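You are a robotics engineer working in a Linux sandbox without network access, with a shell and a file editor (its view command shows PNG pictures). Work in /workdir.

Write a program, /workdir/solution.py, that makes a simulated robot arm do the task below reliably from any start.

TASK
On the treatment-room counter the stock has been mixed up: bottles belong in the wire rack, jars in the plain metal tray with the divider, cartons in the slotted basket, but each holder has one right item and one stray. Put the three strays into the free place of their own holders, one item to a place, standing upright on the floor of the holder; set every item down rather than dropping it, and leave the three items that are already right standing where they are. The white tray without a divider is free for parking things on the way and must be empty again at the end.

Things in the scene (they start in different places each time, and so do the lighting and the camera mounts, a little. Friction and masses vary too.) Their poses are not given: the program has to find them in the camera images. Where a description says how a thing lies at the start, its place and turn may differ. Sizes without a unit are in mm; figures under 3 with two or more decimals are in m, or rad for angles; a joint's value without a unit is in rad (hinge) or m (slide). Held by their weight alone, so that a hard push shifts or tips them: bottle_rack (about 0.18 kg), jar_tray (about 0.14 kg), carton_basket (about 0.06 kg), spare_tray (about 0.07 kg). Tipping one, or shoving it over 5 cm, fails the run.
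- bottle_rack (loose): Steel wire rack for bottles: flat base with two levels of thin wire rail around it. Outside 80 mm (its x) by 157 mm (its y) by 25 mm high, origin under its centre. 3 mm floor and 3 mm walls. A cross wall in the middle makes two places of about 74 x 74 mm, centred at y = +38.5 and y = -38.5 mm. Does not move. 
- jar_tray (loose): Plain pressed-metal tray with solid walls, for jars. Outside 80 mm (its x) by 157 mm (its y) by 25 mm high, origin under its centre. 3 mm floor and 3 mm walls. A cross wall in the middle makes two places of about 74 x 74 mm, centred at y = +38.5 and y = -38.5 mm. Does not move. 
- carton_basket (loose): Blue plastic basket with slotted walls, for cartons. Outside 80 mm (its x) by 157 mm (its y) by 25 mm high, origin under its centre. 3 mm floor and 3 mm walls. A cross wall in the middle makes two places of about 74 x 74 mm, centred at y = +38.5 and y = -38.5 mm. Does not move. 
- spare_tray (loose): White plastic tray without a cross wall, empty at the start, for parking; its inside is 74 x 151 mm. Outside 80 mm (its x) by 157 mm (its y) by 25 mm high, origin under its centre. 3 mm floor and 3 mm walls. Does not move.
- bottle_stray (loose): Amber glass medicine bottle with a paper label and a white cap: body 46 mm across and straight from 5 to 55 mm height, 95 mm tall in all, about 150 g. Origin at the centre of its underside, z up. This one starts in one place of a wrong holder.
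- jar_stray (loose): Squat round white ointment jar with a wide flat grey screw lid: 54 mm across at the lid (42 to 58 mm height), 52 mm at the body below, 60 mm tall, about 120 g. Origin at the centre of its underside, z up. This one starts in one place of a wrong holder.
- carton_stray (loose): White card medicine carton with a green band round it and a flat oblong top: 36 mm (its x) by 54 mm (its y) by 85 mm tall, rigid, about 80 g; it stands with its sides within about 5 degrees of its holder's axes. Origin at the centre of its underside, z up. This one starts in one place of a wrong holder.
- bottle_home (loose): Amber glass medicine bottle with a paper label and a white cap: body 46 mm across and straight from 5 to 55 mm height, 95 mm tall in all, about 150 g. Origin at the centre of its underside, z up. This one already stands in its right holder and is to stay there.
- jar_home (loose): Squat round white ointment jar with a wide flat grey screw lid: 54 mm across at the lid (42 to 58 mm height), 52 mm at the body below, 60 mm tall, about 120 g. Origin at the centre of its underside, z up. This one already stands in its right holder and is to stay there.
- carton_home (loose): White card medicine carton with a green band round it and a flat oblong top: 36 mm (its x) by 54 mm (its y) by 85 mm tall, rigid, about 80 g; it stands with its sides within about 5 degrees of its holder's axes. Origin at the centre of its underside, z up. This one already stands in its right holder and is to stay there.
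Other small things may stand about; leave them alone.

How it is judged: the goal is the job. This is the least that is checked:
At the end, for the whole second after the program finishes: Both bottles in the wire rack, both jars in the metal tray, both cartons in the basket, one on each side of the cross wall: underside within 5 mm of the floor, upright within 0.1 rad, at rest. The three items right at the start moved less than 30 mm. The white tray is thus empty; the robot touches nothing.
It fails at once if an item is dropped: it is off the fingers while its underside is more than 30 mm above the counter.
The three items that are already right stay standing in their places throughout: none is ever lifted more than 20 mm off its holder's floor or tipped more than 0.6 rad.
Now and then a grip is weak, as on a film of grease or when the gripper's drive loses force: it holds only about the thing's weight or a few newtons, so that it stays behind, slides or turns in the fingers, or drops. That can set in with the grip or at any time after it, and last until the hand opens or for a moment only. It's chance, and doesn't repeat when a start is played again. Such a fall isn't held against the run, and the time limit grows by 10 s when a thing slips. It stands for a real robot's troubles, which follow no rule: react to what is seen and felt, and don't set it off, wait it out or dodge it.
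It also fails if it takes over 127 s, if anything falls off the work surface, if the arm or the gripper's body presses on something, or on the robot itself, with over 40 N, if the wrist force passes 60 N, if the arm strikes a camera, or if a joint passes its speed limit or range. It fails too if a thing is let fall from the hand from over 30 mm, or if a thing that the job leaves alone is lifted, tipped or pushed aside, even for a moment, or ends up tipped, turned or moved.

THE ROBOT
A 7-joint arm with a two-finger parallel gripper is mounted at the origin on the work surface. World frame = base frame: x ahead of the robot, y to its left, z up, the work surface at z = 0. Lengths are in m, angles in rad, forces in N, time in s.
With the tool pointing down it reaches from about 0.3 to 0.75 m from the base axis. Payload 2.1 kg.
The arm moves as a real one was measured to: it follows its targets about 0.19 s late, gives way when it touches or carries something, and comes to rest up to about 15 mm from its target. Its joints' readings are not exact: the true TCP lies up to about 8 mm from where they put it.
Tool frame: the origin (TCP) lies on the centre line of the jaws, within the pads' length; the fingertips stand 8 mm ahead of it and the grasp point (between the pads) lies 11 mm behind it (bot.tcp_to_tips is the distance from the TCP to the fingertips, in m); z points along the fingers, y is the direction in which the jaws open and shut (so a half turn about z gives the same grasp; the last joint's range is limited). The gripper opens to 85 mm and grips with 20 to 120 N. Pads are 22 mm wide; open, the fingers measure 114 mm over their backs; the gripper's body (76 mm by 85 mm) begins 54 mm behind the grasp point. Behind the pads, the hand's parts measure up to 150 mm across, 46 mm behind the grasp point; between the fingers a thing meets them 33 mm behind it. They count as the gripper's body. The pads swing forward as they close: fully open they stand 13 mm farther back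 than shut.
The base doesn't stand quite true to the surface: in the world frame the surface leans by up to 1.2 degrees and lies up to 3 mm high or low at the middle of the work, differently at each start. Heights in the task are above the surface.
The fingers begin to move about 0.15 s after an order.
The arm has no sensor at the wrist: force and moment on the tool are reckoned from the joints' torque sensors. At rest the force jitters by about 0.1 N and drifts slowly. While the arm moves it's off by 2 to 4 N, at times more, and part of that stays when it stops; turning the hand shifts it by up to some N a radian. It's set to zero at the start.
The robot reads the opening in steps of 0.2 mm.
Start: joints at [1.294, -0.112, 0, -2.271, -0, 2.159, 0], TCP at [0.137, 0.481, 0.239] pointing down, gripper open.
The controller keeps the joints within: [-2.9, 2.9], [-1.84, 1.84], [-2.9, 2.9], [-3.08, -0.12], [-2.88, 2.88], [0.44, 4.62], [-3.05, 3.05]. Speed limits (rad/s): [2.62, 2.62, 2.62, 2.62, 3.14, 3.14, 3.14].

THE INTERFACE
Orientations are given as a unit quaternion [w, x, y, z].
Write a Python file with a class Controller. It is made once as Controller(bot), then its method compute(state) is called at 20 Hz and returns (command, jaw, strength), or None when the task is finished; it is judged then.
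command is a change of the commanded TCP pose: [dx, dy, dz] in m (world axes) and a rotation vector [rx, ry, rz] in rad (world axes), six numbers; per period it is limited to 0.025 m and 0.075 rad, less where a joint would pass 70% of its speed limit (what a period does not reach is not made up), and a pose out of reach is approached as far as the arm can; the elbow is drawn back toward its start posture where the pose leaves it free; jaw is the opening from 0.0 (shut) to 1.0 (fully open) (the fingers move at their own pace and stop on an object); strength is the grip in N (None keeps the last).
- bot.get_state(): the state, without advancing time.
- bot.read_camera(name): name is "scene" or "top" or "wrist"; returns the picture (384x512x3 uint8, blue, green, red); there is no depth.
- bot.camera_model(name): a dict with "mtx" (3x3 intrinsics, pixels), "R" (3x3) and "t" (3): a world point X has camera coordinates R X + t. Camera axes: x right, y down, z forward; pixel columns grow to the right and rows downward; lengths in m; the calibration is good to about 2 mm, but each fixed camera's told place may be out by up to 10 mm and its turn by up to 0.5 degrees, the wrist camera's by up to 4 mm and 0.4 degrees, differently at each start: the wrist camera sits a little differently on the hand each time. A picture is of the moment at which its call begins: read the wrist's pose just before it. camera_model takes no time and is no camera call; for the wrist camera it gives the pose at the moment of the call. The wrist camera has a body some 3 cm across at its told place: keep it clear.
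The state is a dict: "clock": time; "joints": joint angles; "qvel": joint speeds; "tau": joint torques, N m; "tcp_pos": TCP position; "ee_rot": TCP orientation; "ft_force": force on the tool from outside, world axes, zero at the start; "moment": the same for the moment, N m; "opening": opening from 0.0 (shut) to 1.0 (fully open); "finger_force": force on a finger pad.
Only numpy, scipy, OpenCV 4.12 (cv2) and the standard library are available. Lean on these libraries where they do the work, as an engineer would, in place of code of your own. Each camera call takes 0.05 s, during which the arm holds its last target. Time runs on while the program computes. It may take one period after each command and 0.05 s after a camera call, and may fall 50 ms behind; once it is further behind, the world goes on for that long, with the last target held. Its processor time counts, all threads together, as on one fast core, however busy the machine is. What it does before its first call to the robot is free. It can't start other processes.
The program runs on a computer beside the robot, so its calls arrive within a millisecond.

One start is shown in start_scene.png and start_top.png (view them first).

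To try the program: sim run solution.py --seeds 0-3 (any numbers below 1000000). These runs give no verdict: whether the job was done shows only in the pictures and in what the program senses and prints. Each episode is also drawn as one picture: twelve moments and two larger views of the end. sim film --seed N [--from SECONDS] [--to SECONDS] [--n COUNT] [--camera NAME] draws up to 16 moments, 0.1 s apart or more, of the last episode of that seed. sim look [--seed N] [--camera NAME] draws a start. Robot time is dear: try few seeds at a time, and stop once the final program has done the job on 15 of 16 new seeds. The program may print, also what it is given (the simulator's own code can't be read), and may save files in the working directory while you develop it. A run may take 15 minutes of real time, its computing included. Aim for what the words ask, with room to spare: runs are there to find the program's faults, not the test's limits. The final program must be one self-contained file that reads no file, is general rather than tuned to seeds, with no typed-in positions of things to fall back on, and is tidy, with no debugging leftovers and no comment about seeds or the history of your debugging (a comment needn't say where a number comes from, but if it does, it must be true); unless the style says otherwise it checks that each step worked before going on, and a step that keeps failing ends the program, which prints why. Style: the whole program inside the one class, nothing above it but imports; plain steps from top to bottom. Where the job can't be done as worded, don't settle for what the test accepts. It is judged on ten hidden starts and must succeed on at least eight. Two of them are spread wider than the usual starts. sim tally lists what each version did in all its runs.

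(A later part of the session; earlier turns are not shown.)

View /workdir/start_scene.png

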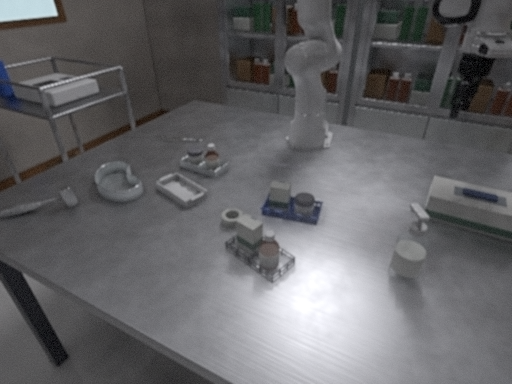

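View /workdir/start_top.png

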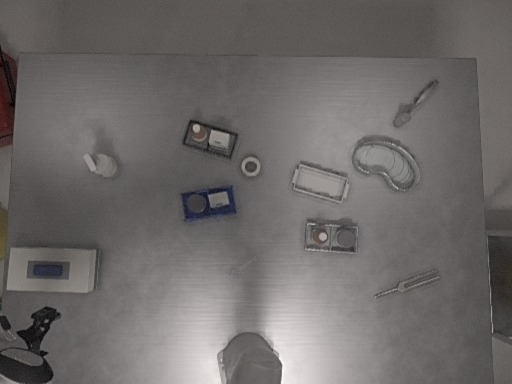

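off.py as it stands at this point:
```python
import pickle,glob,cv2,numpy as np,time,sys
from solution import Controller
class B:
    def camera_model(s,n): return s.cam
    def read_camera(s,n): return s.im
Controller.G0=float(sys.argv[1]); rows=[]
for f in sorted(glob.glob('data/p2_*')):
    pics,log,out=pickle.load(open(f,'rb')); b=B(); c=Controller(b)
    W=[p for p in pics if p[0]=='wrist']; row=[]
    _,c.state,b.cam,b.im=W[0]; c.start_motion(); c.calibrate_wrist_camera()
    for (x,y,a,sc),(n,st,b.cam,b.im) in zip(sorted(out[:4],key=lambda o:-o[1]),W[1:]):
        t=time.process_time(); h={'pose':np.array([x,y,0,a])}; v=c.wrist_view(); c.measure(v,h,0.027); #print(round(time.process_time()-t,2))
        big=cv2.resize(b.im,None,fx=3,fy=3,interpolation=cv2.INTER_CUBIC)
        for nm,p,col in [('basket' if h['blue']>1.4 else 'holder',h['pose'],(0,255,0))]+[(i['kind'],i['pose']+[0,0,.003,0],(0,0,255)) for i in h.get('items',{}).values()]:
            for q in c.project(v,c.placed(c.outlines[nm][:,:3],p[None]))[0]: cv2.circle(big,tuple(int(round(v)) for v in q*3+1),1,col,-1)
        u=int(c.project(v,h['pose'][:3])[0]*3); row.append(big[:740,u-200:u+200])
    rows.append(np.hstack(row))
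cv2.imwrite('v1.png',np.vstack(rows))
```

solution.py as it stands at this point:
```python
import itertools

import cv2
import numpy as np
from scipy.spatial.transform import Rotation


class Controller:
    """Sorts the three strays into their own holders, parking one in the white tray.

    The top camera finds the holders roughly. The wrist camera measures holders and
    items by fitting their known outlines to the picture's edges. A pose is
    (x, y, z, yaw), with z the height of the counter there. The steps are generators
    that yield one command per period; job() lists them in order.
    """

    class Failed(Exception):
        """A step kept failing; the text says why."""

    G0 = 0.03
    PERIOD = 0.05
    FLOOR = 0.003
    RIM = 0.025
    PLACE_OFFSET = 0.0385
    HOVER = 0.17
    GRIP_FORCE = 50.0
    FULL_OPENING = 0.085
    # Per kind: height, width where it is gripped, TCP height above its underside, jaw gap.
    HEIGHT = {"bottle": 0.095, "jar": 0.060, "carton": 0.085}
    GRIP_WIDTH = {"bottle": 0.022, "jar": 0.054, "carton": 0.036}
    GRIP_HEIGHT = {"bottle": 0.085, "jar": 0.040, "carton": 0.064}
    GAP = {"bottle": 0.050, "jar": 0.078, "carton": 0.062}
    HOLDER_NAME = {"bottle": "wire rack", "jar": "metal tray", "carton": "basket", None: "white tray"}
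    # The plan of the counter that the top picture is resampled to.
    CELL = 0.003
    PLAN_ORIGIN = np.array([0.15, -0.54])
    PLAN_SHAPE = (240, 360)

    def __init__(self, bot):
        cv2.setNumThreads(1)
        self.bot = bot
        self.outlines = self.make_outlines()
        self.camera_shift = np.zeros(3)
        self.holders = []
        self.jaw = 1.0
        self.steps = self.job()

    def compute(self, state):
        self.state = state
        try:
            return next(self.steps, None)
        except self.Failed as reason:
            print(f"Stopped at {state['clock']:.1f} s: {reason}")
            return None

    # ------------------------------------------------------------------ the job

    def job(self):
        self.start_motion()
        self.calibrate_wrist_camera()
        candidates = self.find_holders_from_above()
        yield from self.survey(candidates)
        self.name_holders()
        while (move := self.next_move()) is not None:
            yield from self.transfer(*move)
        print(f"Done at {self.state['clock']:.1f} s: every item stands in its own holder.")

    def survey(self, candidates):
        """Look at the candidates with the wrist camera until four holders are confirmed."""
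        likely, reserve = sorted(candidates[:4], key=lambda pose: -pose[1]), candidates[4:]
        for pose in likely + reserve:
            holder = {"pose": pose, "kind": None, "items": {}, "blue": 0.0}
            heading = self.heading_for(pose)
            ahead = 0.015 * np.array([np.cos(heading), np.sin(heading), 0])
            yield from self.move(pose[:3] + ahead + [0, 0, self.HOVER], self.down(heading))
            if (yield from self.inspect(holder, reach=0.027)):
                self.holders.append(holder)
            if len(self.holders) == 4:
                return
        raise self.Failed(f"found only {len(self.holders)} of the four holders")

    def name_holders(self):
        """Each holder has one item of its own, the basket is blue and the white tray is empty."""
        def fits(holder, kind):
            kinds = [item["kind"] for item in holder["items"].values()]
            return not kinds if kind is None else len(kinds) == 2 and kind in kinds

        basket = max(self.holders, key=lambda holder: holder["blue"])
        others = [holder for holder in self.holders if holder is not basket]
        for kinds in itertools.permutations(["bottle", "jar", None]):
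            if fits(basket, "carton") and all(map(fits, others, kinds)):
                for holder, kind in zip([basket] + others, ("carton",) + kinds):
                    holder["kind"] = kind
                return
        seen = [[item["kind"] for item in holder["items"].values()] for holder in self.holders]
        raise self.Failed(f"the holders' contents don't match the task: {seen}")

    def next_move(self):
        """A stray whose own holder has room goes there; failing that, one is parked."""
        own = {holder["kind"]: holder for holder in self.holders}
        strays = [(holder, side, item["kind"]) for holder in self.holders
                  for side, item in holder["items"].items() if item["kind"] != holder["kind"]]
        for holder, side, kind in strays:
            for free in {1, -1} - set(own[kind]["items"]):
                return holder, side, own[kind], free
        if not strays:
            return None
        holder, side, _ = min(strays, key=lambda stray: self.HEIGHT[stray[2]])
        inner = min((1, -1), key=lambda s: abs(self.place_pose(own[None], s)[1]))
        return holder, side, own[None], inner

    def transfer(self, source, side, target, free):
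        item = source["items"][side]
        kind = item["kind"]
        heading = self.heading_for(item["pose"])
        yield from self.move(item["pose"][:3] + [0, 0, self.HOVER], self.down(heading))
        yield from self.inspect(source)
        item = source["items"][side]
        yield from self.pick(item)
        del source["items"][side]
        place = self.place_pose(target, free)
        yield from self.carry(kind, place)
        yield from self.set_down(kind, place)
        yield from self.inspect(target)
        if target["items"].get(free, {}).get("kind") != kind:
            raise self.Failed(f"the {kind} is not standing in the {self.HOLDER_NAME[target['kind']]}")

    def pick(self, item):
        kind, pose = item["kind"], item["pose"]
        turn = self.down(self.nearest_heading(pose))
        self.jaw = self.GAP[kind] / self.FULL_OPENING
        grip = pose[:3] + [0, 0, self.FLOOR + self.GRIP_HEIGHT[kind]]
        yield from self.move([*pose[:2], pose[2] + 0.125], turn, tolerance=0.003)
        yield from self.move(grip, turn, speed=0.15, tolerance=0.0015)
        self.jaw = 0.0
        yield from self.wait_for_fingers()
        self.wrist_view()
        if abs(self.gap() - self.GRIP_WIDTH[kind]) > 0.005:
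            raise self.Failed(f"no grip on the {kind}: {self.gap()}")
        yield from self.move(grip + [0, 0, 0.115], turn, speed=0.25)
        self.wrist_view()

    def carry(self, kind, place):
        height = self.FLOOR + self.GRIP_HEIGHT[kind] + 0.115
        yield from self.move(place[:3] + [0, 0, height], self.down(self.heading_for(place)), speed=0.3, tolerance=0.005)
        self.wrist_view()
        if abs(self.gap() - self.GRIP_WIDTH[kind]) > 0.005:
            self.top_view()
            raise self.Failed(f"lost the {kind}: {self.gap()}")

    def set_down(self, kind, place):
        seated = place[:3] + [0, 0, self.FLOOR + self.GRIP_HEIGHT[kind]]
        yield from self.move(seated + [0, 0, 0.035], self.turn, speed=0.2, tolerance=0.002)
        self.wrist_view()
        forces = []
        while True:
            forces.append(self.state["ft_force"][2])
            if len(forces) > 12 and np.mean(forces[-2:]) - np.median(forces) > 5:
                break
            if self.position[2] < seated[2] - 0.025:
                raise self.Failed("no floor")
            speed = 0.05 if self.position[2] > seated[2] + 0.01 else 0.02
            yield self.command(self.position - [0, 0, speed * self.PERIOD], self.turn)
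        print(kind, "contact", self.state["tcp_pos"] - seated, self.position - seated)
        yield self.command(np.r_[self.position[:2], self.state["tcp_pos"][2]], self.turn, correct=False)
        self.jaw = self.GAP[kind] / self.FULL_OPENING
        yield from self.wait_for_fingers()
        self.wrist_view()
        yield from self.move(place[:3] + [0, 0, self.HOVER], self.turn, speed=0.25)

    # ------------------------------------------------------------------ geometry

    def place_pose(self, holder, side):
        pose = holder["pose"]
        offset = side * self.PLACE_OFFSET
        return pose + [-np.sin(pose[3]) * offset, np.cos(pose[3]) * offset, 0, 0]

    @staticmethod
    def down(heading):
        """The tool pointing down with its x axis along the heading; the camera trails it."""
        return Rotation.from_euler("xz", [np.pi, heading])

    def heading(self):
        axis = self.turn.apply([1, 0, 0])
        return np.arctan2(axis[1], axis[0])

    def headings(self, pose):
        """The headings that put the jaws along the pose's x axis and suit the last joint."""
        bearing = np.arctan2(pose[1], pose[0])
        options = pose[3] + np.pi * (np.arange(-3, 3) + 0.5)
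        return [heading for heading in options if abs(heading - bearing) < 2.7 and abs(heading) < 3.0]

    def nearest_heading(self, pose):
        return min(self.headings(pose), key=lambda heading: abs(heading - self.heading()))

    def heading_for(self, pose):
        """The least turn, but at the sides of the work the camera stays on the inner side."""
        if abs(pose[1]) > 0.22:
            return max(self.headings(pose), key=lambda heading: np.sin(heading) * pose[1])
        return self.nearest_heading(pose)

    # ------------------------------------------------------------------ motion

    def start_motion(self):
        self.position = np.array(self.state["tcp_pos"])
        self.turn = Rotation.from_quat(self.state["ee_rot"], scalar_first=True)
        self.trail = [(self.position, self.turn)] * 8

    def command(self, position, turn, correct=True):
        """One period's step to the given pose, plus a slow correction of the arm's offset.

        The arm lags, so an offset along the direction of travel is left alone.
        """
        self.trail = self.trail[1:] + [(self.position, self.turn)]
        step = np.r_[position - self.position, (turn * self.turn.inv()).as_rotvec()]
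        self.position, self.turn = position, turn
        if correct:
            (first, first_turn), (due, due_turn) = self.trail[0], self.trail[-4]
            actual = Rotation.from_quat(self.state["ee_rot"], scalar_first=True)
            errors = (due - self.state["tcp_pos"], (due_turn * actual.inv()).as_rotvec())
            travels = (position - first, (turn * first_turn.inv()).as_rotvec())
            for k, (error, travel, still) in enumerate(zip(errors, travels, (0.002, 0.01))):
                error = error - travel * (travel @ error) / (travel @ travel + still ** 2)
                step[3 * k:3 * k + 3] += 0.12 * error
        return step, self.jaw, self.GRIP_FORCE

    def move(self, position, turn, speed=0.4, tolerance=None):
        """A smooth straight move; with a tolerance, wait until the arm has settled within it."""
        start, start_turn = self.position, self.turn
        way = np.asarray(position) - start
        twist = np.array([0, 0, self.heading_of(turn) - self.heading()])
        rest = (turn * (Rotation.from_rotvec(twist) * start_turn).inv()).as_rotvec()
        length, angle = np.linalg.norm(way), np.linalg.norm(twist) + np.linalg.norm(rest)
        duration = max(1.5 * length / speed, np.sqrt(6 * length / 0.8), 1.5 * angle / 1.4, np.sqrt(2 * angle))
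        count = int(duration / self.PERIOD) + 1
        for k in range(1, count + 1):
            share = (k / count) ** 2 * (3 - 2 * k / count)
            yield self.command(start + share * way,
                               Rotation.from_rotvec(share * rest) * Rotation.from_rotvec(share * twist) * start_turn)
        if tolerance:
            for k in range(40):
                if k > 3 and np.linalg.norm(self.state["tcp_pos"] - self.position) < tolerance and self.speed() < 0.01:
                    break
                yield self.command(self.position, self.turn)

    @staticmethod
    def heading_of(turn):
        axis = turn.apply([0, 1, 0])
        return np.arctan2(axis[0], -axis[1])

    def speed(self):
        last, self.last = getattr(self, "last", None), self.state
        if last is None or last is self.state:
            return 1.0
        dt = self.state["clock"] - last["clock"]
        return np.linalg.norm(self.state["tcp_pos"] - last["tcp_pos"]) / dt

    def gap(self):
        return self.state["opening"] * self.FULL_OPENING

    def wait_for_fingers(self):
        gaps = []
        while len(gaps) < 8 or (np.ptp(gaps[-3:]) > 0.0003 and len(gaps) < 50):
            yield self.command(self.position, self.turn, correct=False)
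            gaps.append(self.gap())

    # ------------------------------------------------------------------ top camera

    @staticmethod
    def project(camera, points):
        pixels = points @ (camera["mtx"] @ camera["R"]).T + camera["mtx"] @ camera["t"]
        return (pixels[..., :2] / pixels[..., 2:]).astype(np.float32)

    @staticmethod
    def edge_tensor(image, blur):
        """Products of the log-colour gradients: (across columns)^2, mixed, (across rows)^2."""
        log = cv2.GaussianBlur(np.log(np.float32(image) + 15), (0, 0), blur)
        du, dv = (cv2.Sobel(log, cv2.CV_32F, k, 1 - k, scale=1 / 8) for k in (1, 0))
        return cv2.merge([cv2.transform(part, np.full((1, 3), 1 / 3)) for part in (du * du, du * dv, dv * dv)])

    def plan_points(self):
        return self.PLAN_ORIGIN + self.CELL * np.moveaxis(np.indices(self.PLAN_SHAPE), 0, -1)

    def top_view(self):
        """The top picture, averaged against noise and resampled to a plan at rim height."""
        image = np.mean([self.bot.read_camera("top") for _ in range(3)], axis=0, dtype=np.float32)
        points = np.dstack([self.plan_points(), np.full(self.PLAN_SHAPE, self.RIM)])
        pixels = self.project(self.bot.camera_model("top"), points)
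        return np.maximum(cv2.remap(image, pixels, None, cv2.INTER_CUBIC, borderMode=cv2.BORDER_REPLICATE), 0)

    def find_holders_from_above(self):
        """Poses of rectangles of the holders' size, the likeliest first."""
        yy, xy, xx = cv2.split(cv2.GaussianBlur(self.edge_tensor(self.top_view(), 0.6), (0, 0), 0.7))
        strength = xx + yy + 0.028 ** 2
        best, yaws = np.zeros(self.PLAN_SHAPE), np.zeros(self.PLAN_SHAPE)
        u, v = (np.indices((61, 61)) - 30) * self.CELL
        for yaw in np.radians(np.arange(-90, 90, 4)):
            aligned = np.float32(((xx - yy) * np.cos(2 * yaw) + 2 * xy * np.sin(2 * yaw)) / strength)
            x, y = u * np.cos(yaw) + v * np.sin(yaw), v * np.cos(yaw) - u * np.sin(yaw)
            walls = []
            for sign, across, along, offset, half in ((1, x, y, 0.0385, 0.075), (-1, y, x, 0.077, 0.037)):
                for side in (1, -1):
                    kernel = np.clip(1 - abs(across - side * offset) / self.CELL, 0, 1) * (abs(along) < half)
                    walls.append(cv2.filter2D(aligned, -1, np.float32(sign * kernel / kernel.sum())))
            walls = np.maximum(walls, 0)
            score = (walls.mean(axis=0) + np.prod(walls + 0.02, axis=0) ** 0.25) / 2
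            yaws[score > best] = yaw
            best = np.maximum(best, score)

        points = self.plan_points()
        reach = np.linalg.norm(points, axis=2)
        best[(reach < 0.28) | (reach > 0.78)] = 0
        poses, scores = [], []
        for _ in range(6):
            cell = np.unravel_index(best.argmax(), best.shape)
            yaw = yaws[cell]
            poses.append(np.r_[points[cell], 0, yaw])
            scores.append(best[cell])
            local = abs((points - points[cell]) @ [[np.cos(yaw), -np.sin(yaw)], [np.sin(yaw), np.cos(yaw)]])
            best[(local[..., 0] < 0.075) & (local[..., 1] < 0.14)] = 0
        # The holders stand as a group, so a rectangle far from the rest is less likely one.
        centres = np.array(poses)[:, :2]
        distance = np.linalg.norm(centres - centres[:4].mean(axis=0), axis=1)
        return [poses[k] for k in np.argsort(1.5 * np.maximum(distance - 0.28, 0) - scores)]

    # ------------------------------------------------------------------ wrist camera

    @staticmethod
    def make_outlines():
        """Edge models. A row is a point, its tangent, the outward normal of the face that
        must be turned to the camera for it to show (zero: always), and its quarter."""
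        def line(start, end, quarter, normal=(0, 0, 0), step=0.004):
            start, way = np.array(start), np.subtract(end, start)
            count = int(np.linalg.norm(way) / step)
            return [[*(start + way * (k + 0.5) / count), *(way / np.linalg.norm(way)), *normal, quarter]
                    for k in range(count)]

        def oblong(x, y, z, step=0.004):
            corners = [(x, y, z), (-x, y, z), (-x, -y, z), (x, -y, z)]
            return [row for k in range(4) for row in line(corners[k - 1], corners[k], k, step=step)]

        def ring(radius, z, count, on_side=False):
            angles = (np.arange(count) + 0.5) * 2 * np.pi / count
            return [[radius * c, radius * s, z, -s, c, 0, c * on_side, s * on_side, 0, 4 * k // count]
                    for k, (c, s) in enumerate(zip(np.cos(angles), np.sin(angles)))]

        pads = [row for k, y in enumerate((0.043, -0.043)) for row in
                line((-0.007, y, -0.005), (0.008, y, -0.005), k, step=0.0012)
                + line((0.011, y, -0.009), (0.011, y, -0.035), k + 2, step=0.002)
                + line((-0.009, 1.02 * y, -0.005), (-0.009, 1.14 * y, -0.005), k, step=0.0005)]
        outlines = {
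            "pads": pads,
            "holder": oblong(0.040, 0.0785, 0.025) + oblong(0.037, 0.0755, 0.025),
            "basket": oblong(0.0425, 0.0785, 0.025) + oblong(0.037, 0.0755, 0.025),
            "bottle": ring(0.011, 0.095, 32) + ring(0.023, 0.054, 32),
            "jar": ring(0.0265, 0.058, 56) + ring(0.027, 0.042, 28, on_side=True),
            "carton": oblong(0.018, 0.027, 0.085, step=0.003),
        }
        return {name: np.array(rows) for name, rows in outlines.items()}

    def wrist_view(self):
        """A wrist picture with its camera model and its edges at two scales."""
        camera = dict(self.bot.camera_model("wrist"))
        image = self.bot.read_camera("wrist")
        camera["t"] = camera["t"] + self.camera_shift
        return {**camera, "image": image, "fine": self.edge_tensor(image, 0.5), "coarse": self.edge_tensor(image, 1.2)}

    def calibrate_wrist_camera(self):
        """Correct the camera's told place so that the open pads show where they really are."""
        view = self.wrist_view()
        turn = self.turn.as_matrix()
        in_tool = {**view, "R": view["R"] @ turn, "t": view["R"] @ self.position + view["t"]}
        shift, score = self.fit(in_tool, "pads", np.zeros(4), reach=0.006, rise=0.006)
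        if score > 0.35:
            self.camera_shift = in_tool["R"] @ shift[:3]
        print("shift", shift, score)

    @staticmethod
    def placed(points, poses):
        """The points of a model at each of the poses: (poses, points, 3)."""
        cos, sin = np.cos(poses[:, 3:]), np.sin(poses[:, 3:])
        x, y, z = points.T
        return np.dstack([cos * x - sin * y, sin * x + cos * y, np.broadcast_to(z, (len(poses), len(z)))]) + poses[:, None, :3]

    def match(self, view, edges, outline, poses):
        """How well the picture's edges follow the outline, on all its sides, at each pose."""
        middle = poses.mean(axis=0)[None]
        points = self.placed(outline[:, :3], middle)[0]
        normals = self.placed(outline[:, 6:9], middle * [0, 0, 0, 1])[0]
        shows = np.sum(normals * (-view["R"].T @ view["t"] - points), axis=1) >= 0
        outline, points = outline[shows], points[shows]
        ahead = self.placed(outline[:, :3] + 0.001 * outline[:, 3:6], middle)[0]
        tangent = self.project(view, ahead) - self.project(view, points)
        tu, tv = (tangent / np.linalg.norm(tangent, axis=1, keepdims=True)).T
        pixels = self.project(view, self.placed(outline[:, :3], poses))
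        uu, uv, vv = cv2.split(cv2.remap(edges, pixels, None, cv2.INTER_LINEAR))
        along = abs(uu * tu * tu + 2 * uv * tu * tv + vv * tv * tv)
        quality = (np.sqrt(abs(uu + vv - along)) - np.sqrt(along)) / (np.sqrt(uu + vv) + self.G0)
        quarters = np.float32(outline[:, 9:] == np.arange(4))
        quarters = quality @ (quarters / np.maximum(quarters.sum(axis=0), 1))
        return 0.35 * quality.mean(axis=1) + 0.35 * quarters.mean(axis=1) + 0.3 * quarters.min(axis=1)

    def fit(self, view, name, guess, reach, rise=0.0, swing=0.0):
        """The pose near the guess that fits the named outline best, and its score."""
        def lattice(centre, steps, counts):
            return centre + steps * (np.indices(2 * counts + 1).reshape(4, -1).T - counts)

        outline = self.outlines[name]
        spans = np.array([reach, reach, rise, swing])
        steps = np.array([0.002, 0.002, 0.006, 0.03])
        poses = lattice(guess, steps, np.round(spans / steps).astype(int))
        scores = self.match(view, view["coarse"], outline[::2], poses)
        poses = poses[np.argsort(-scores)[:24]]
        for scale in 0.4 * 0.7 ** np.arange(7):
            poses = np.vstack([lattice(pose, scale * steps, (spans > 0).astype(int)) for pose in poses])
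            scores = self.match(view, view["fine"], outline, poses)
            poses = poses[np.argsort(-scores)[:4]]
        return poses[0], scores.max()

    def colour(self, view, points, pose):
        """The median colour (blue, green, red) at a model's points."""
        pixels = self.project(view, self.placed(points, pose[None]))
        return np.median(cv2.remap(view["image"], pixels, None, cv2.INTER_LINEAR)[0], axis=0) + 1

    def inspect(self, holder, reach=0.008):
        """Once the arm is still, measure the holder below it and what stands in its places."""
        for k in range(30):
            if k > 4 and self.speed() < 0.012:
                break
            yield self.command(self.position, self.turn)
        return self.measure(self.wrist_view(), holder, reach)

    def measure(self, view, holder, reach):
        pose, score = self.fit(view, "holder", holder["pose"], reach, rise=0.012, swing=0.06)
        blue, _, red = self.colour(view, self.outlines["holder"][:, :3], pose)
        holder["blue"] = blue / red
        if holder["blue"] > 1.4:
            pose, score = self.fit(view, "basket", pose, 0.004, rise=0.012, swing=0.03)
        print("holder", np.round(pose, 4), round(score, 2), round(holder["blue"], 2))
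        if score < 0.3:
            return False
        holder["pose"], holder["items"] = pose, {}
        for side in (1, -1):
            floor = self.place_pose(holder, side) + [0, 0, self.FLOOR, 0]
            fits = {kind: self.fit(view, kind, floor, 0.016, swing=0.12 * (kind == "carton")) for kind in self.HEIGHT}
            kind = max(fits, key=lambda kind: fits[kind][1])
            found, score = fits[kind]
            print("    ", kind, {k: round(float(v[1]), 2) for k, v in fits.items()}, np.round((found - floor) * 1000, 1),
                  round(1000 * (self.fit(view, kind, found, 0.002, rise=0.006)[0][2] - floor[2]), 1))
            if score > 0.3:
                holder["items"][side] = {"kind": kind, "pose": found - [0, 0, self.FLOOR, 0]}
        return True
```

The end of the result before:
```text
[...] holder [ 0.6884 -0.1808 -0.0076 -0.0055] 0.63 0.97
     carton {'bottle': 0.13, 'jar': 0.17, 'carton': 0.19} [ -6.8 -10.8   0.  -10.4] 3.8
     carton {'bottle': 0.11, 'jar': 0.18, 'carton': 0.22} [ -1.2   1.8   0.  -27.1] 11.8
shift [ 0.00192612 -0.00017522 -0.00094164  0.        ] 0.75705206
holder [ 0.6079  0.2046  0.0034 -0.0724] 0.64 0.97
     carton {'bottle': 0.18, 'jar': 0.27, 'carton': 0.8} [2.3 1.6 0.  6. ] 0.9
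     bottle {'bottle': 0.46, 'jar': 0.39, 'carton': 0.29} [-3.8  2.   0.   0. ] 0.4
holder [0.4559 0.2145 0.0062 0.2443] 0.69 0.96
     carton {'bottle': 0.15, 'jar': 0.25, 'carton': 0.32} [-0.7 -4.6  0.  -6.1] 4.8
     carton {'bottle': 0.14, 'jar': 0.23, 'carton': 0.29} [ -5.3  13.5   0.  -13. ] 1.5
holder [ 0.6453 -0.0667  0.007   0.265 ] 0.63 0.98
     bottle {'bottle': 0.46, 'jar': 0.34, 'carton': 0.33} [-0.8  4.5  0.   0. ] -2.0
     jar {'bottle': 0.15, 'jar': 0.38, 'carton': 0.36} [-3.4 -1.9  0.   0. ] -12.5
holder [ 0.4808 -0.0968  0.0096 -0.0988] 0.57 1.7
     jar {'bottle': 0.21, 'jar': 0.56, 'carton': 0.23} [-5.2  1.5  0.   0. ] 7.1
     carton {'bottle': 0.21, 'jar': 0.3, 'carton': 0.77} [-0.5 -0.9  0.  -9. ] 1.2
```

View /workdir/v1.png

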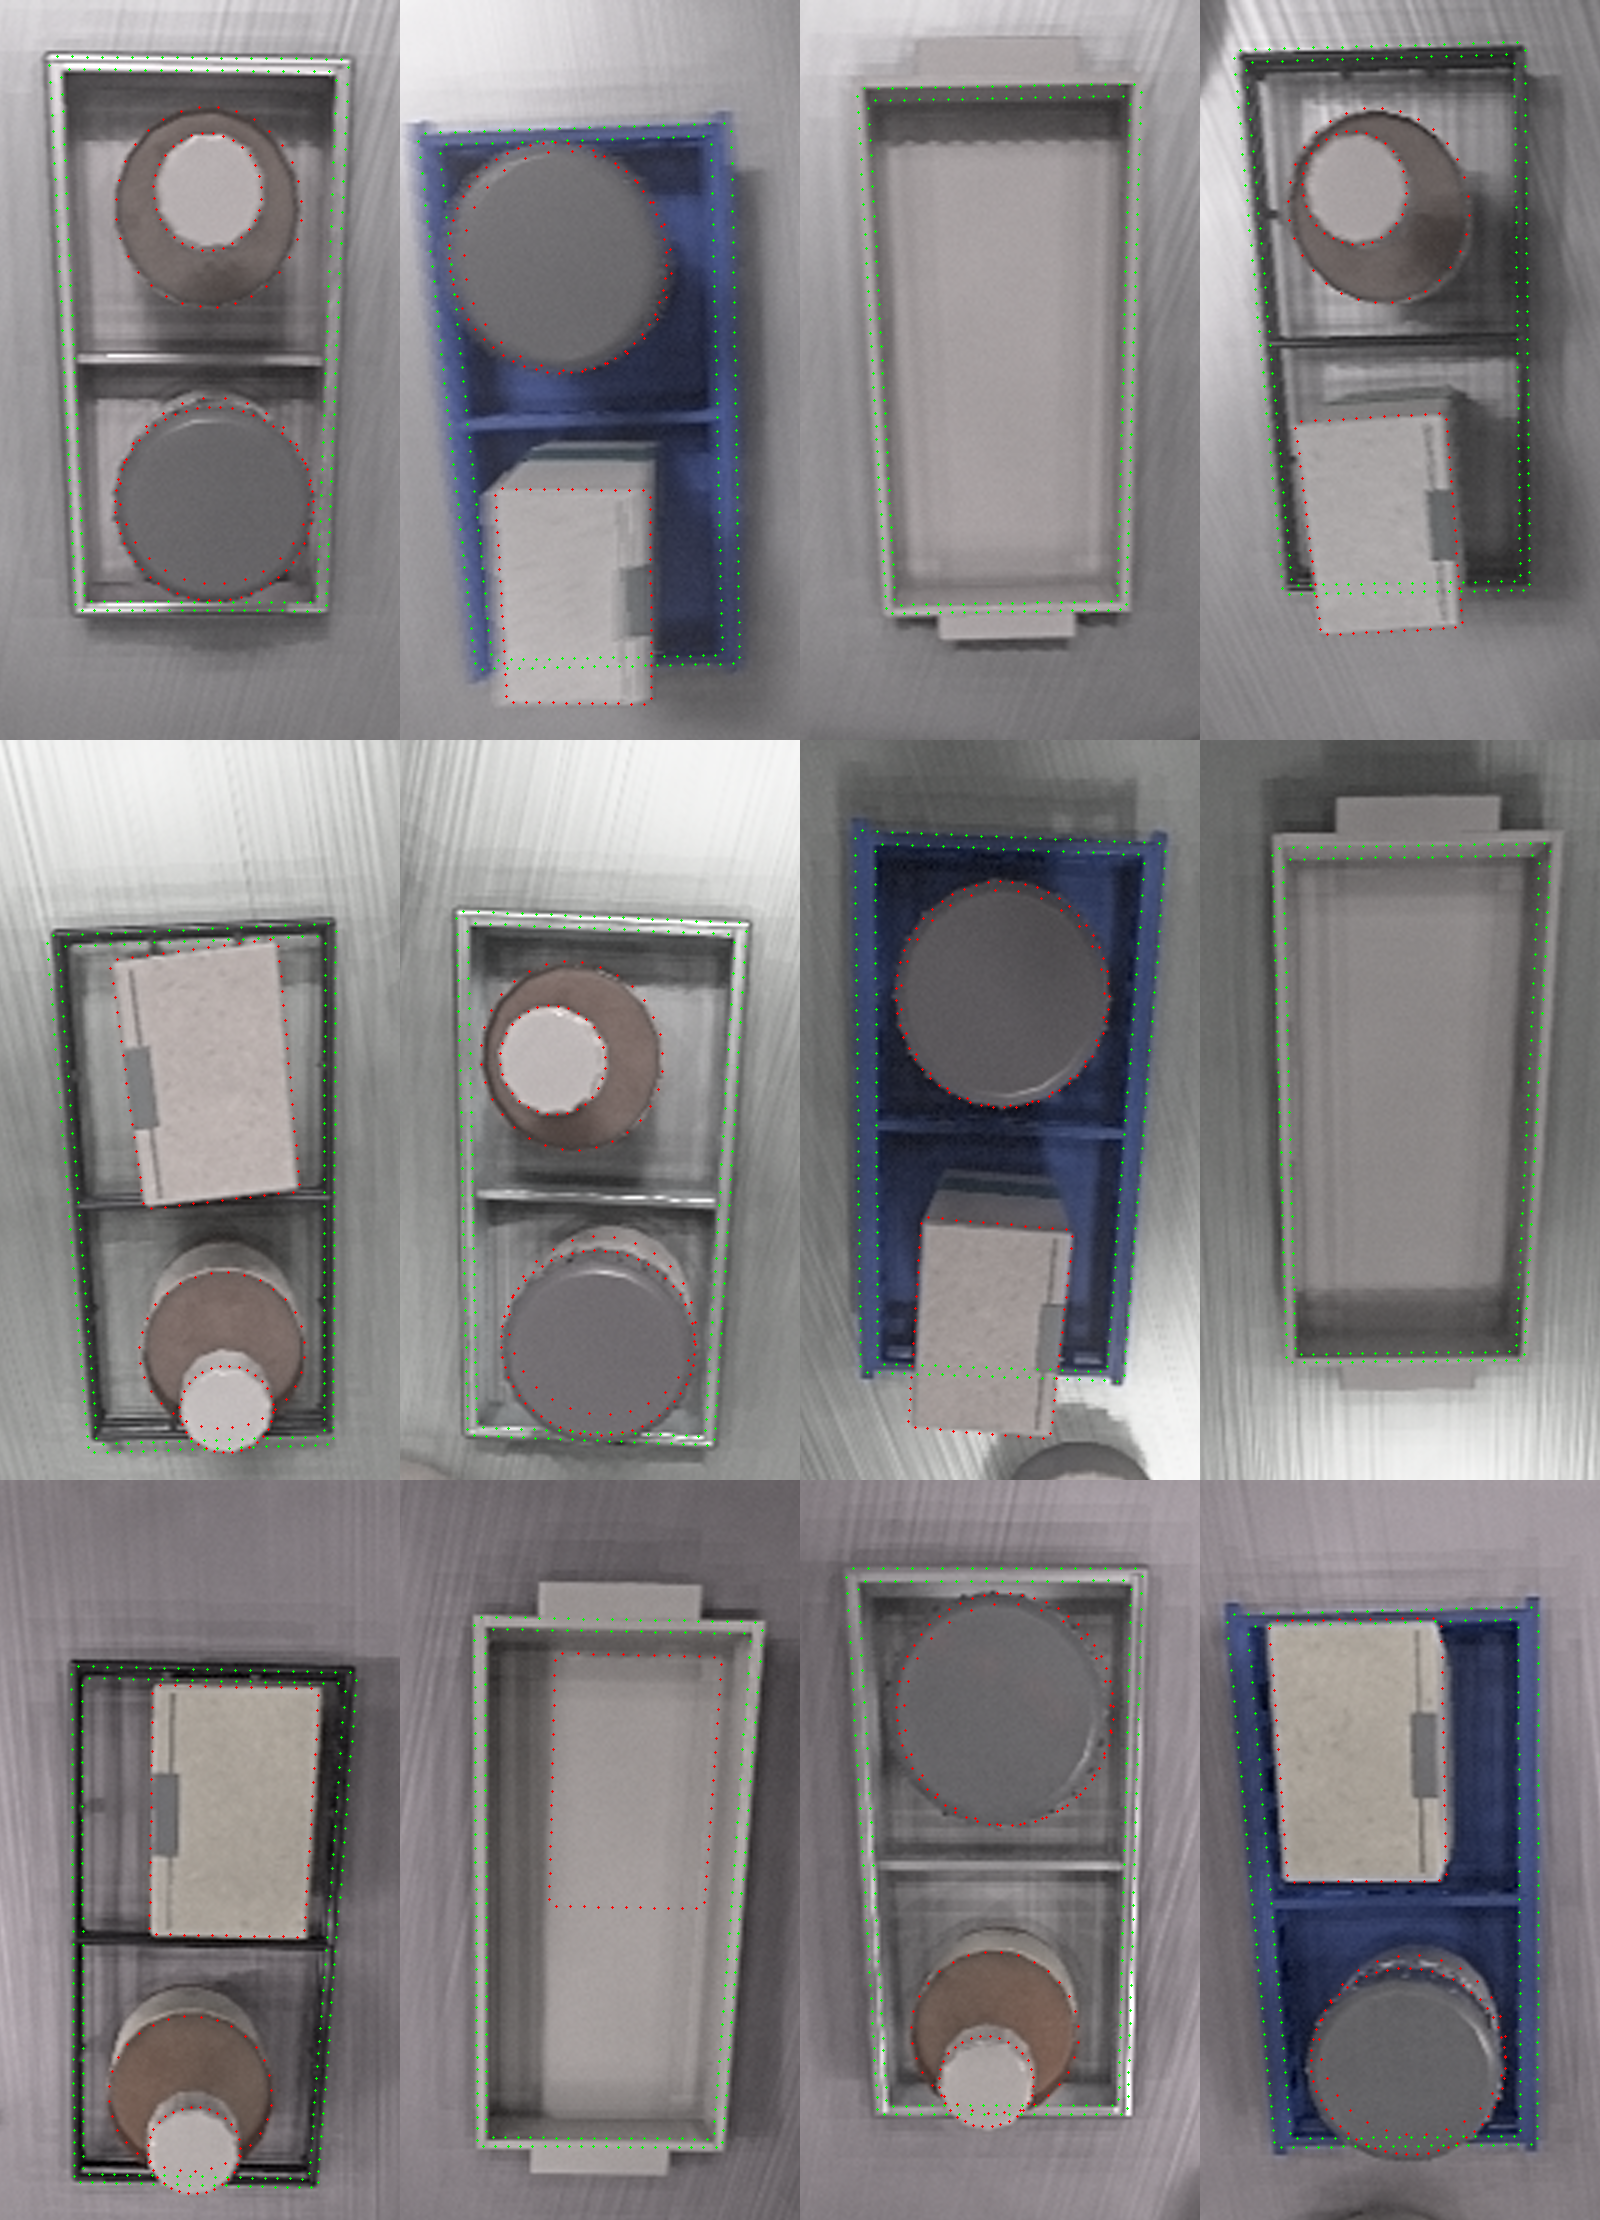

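```bash
cd /workdir; python3 - <<'E'
s=open('solution.py').read()
def between(a,b,new):
    global s
    i=s.index(a); j=s.index(b,i) if b else len(s); s=s[:i]+new+s[j:]
between('    @staticmethod\n    def edge_tensor','    def plan_points','''    @staticmethod
    def edges(image, blur):
        """The log-colour gradient (du, dv) of a picture, and its products du du, du dv, dv dv."""
        log = cv2.GaussianBlur(np.log(np.float32(image) + 15), (0, 0), blur)
        du, dv = (cv2.Sobel(log, cv2.CV_32F, k, 1 - k, scale=1 / 8) for k in (1, 0))
        parts = [cv2.transform(part, np.full((1, 3), 1 / 3)) for part in (du, dv, du * du, du * dv, dv * dv)]
        return cv2.merge(parts[:2]), cv2.merge(parts[2:])

''')
s=s.replace("self.edge_tensor(self.top_view(), 0.6)","self.edges(self.top_view(), 0.6)[1]").replace("self.edge_tensor(","self.edges(")
between('    @staticmethod\n    def make_outlines','    def wrist_view','''    @staticmethod
    def make_outlines():
        """Edge models. A row holds a point; its tangent; the normal of the face that must be
        turned to the camera for it to show (zero: always); its quarter of the outline; and
        its shade: 1 if the inner side is the lighter, -1 if the darker, 0 if either."""
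        def line(start, end, quarter, shade=0, step=0.004):
            start, way = np.array(start), np.subtract(end, start)
            count = int(np.linalg.norm(way) / step)
            return [[*(start + way * (k + 0.5) / count), *(way / np.linalg.norm(way)), 0, 0, 0, quarter, shade]
                    for k in range(count)]

        def oblong(x, y, z, shade=0, step=0.005):
            corners = [(x, y, z), (-x, y, z), (-x, -y, z), (x, -y, z)]
            return [row for k in range(4) for row in line(corners[k - 1], corners[k], k, shade, step)]

        def ring(radius, z, count, shade=0, on_side=False):
            angles = (np.arange(count) + 0.5) * 2 * np.pi / count
            return [[radius * c, radius * s, z, -s, c, 0, c * on_side, s * on_side, 0, 4 * k // count, shade]
                    for k, (c, s) in enumerate(zip(np.cos(angles), np.sin(angles)))]

        pads = [row for k, y in enumerate((0.043, -0.043)) for row in
                line((-0.007, y, -0.005), (0.008, y, -0.005), k, step=0.0012)
                + line((0.011, y, -0.009), (0.011, y, -0.035), k + 2, step=0.002)
                + line((-0.009, 1.02 * y, -0.005), (-0.009, 1.14 * y, -0.005), k, step=0.0005)]
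        divider = line((-0.034, 0.0015, 0.025), (0.034, 0.0015, 0.025), 0) + line((-0.034, -0.0015, 0.025), (0.034, -0.0015, 0.025), 2)
        outlines = {
            "pads": pads,
            "tray": oblong(0.040, 0.0785, 0.025, 1) + oblong(0.037, 0.0755, 0.025, -1),
            "rack": oblong(0.040, 0.0785, 0.025, -1) + oblong(0.037, 0.0755, 0.025, 1),
            "basket": oblong(0.0425, 0.0785, 0.025) + oblong(0.037, 0.0755, 0.025, -1),
            "bottle": ring(0.0108, 0.095, 40, 1) + ring(0.0225, 0.054, 32),
            "jar": ring(0.0265, 0.058, 56) + ring(0.027, 0.042, 28, on_side=True),
            "carton": oblong(0.018, 0.027, 0.085, 1, step=0.003),
        }
        return {name: np.array(rows) for name, rows in outlines.items()}

''')
between('    def match(self','    def fit(self','''    def match(self, view, scale, outline, poses):
        """How well the picture's edges follow the outline at each pose: overall, and in its worst quarter."""
        middle = poses.mean(axis=0)[None]
        points = self.placed(outline[:, :3], middle)[0]
        normals = self.placed(outline[:, 6:9], middle * [0, 0, 0, 1])[0]
        shows = np.sum(normals * (-view["R"].T @ view["t"] - points), axis=1) >= 0
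        outline, points = outline[shows], points[shows]
        ahead = self.placed(outline[:, :3] + 0.001 * outline[:, 3:6], middle)[0]
        tangent = self.project(view, ahead) - self.project(view, points)
        tu, tv = (tangent / np.linalg.norm(tangent, axis=1, keepdims=True)).T
        pixels = self.project(view, self.placed(outline[:, :3], poses))
        (du, dv), (uu, uv, vv) = (cv2.split(cv2.remap(part, pixels, None, cv2.INTER_LINEAR)) for part in view[scale])
        along = abs(uu * tu * tu + 2 * uv * tu * tv + vv * tv * tv)
        quality = (np.sqrt(abs(uu + vv - along)) - np.sqrt(along)) / (np.sqrt(uu + vv) + self.G0)
        quality[(du * tv - dv * tu) * outline[:, 10] < 0] = 0
        quarters = np.float32(outline[:, 9:10] == np.arange(4))
        return quality.mean(axis=1), (quality @ (quarters / np.maximum(quarters.sum(axis=0), 1))).min(axis=1)

''')
s=s.replace('''        scores = self.match(view, view["coarse"], outline[::2], poses)
        poses = poses[np.argsort(-scores)[:24]]''','''        overall, worst = self.match(view, "coarse", outline[::2], poses)
        poses = poses[np.argsort(-overall - 0.4 * worst)[:16]]''')
s=s.replace('''            scores = self.match(view, view["fine"], outline, poses)
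            poses = poses[np.argsort(-scores)[:4]]
        return poses[0], scores.max()''','''            overall, worst = self.match(view, "fine", outline, poses)
            best = np.argsort(-overall)[:4]
            poses = poses[best]
        return poses[0], 0.7 * overall[best[0]] + 0.3 * worst[best[0]]''')
between('        pose, score = self.fit(view, "holder"','        if score < 0.3:','''        fits = {name: self.fit(view, name, holder["pose"], reach, rise=0.012, swing=0.06) for name in ("tray", "rack", "basket")}
        name = max(("tray", "rack"), key=lambda name: fits[name][1])
        blue, _, red = self.colour(view, self.outlines["tray"][:, :3], fits["basket"][0])
        holder["blue"] = blue / red
        if holder["blue"] > 1.35:
            name = "basket"
        pose, score = fits[name]
        holder["rim"] = name
        print("holder", name, np.round(pose, 4), {k: round(float(v[1]), 2) for k, v in fits.items()}, round(holder["blue"], 2))
''')
open('solution.py','w').write(s)
E
sed -i "s/'basket' if h\['blue'\]>1.4 else 'holder'/h['rim']/" off.py; OMP_NUM_THREADS=1 python3 off.py 0.025
```

View /workdir/v1.png

```text
shift [ 0.0009155  0.0046824 -0.001224   0.       ] 0.69435954
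holder tray [0.6882 0.0819 0.0062 0.2519] {'tray': 0.75, 'rack': 0.55, 'basket': 0.7} 0.99
     jar {'bottle': 0.16, 'jar': 0.5, 'carton': 0.29} [-3.5 -3.6  0.   0. ] -5.4
     bottle {'bottle': 0.64, 'jar': 0.38, 'carton': 0.28} [-2.8 -0.2  0.   0. ] -0.4
holder basket [ 0.491   0.0667  0.0069 -0.0995] {'tray': 0.22, 'rack': 0.23, 'basket': 0.34} 1.67
     carton {'bottle': 0.19, 'jar': 0.31, 'carton': 0.59} [ -3.7  -4.6   0.  -38.8] -2.7
     jar {'bottle': 0.17, 'jar': 0.47, 'carton': 0.2} [-1.3 -5.4  0.   0. ] -7.3
holder tray [ 0.7109 -0.1472  0.      0.3533] {'tray': 0.63, 'rack': 0.46, 'basket': 0.63} 0.96
     carton {'bottle': 0.09, 'jar': 0.16, 'carton': 0.25} [ 12.7 -15.7   0.   20.7] 2.9
     carton {'bottle': 0.13, 'jar': 0.18, 'carton': 0.24} [ 2.2 14.4  0.  14.5] 10.8
holder rack [ 0.5101 -0.2699 -0.0048 -0.3072] {'tray': 0.29, 'rack': 0.42, 'basket': 0.31} 1.01
     carton {'bottle': 0.19, 'jar': 0.29, 'carton': 0.63} [ 1.3  3.   0.  49.6] -0.3
     bottle {'bottle': 0.64, 'jar': 0.41, 'carton': 0.35} [0.6 2.3 0.  0. ] 6.5
shift [ 0.00162006 -0.0009176  -0.0015432   0.        ] 0.84076196
holder rack [ 0.4449  0.161  -0.006  -0.1471] {'tray': 0.41, 'rack': 0.57, 'basket': 0.52} 1.0
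     carton {'bottle': 0.19, 'jar': 0.28, 'carton': 0.37} [ 2.2 -2.   0.  65.5] 6.8
     bottle {'bottle': 0.53, 'jar': 0.45, 'carton': 0.29} [ 2.7 -4.4  0.   0. ] 10.4
holder tray [0.5795 0.148  0.0041 0.2309] {'tray': 0.66, 'rack': 0.52, 'basket': 0.6} 1.0
     bottle {'bottle': 0.65, 'jar': 0.37, 'carton': 0.35} [-4.8  0.8  0.   0. ] 0.0
     jar {'bottle': 0.17, 'jar': 0.47, 'carton': 0.26} [3.2 5.1 0.  0. ] 9.4
holder basket [ 0.5195 -0.1439  0.0055 -0.3336] {'tray': 0.36, 'rack': 0.33, 'basket': 0.54} 1.75
     carton {'bottle': 0.18, 'jar': 0.26, 'carton': 0.43} [  2.    4.9   0.  -34.3] -8.5
     jar {'bottle': 0.15, 'jar': 0.64, 'carton': 0.24} [1.4 2.9 0.  0. ] -2.6
holder tray [ 0.688  -0.1823  0.001  -0.0094] {'tray': 0.62, 'rack': 0.53, 'basket': 0.61} 0.97
     jar {'bottle': 0.14, 'jar': 0.19, 'carton': 0.16} [ -2.1 -17.4   0.    0. ] 11.0
     carton {'bottle': 0.13, 'jar': 0.18, 'carton': 0.25} [  1.4   6.4   0.  -14.6] 9.3
shift [ 0.00191432 -0.00021678 -0.00102967  0.        ] 0.7611759
holder rack [ 0.6081  0.2056  0.0043 -0.0715] {'tray': 0.43, 'rack': 0.59, 'basket': 0.53} 1.0
     carton {'bottle': 0.17, 'jar': 0.28, 'carton': 0.81} [2.1 0.6 0.  4.5] 0.0
     bottle {'bottle': 0.48, 'jar': 0.41, 'carton': 0.25} [-4.7  1.4  0.   0. ] -8.0
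holder tray [0.4558 0.2141 0.0077 0.2435] {'tray': 0.71, 'rack': 0.52, 'basket': 0.62} 0.95
     carton {'bottle': 0.16, 'jar': 0.25, 'carton': 0.37} [-0.8 -4.5  0.   0.1] 5.1
     carton {'bottle': 0.15, 'jar': 0.23, 'carton': 0.25} [ -3.7   5.8   0.  -25.7] 5.3
holder tray [ 0.6448 -0.0667  0.0077  0.2601] {'tray': 0.63, 'rack': 0.46, 'basket': 0.62} 0.99
     bottle {'bottle': 0.47, 'jar': 0.34, 'carton': 0.27} [-0.4  5.1  0.   0. ] 2.6
     jar {'bottle': 0.13, 'jar': 0.37, 'carton': 0.34} [-2.4  1.5  0.   0. ] -13.3
holder basket [ 0.4809 -0.0967  0.0096 -0.0992] {'tray': 0.41, 'rack': 0.44, 'basket': 0.57} 1.74
     jar {'bottle': 0.19, 'jar': 0.58, 'carton': 0.19} [-4.8  1.3  0.   0. ] 1.6
     carton {'bottle': 0.2, 'jar': 0.31, 'carton': 0.78} [ -0.3  -1.    0.  -13.3] 1.5
```

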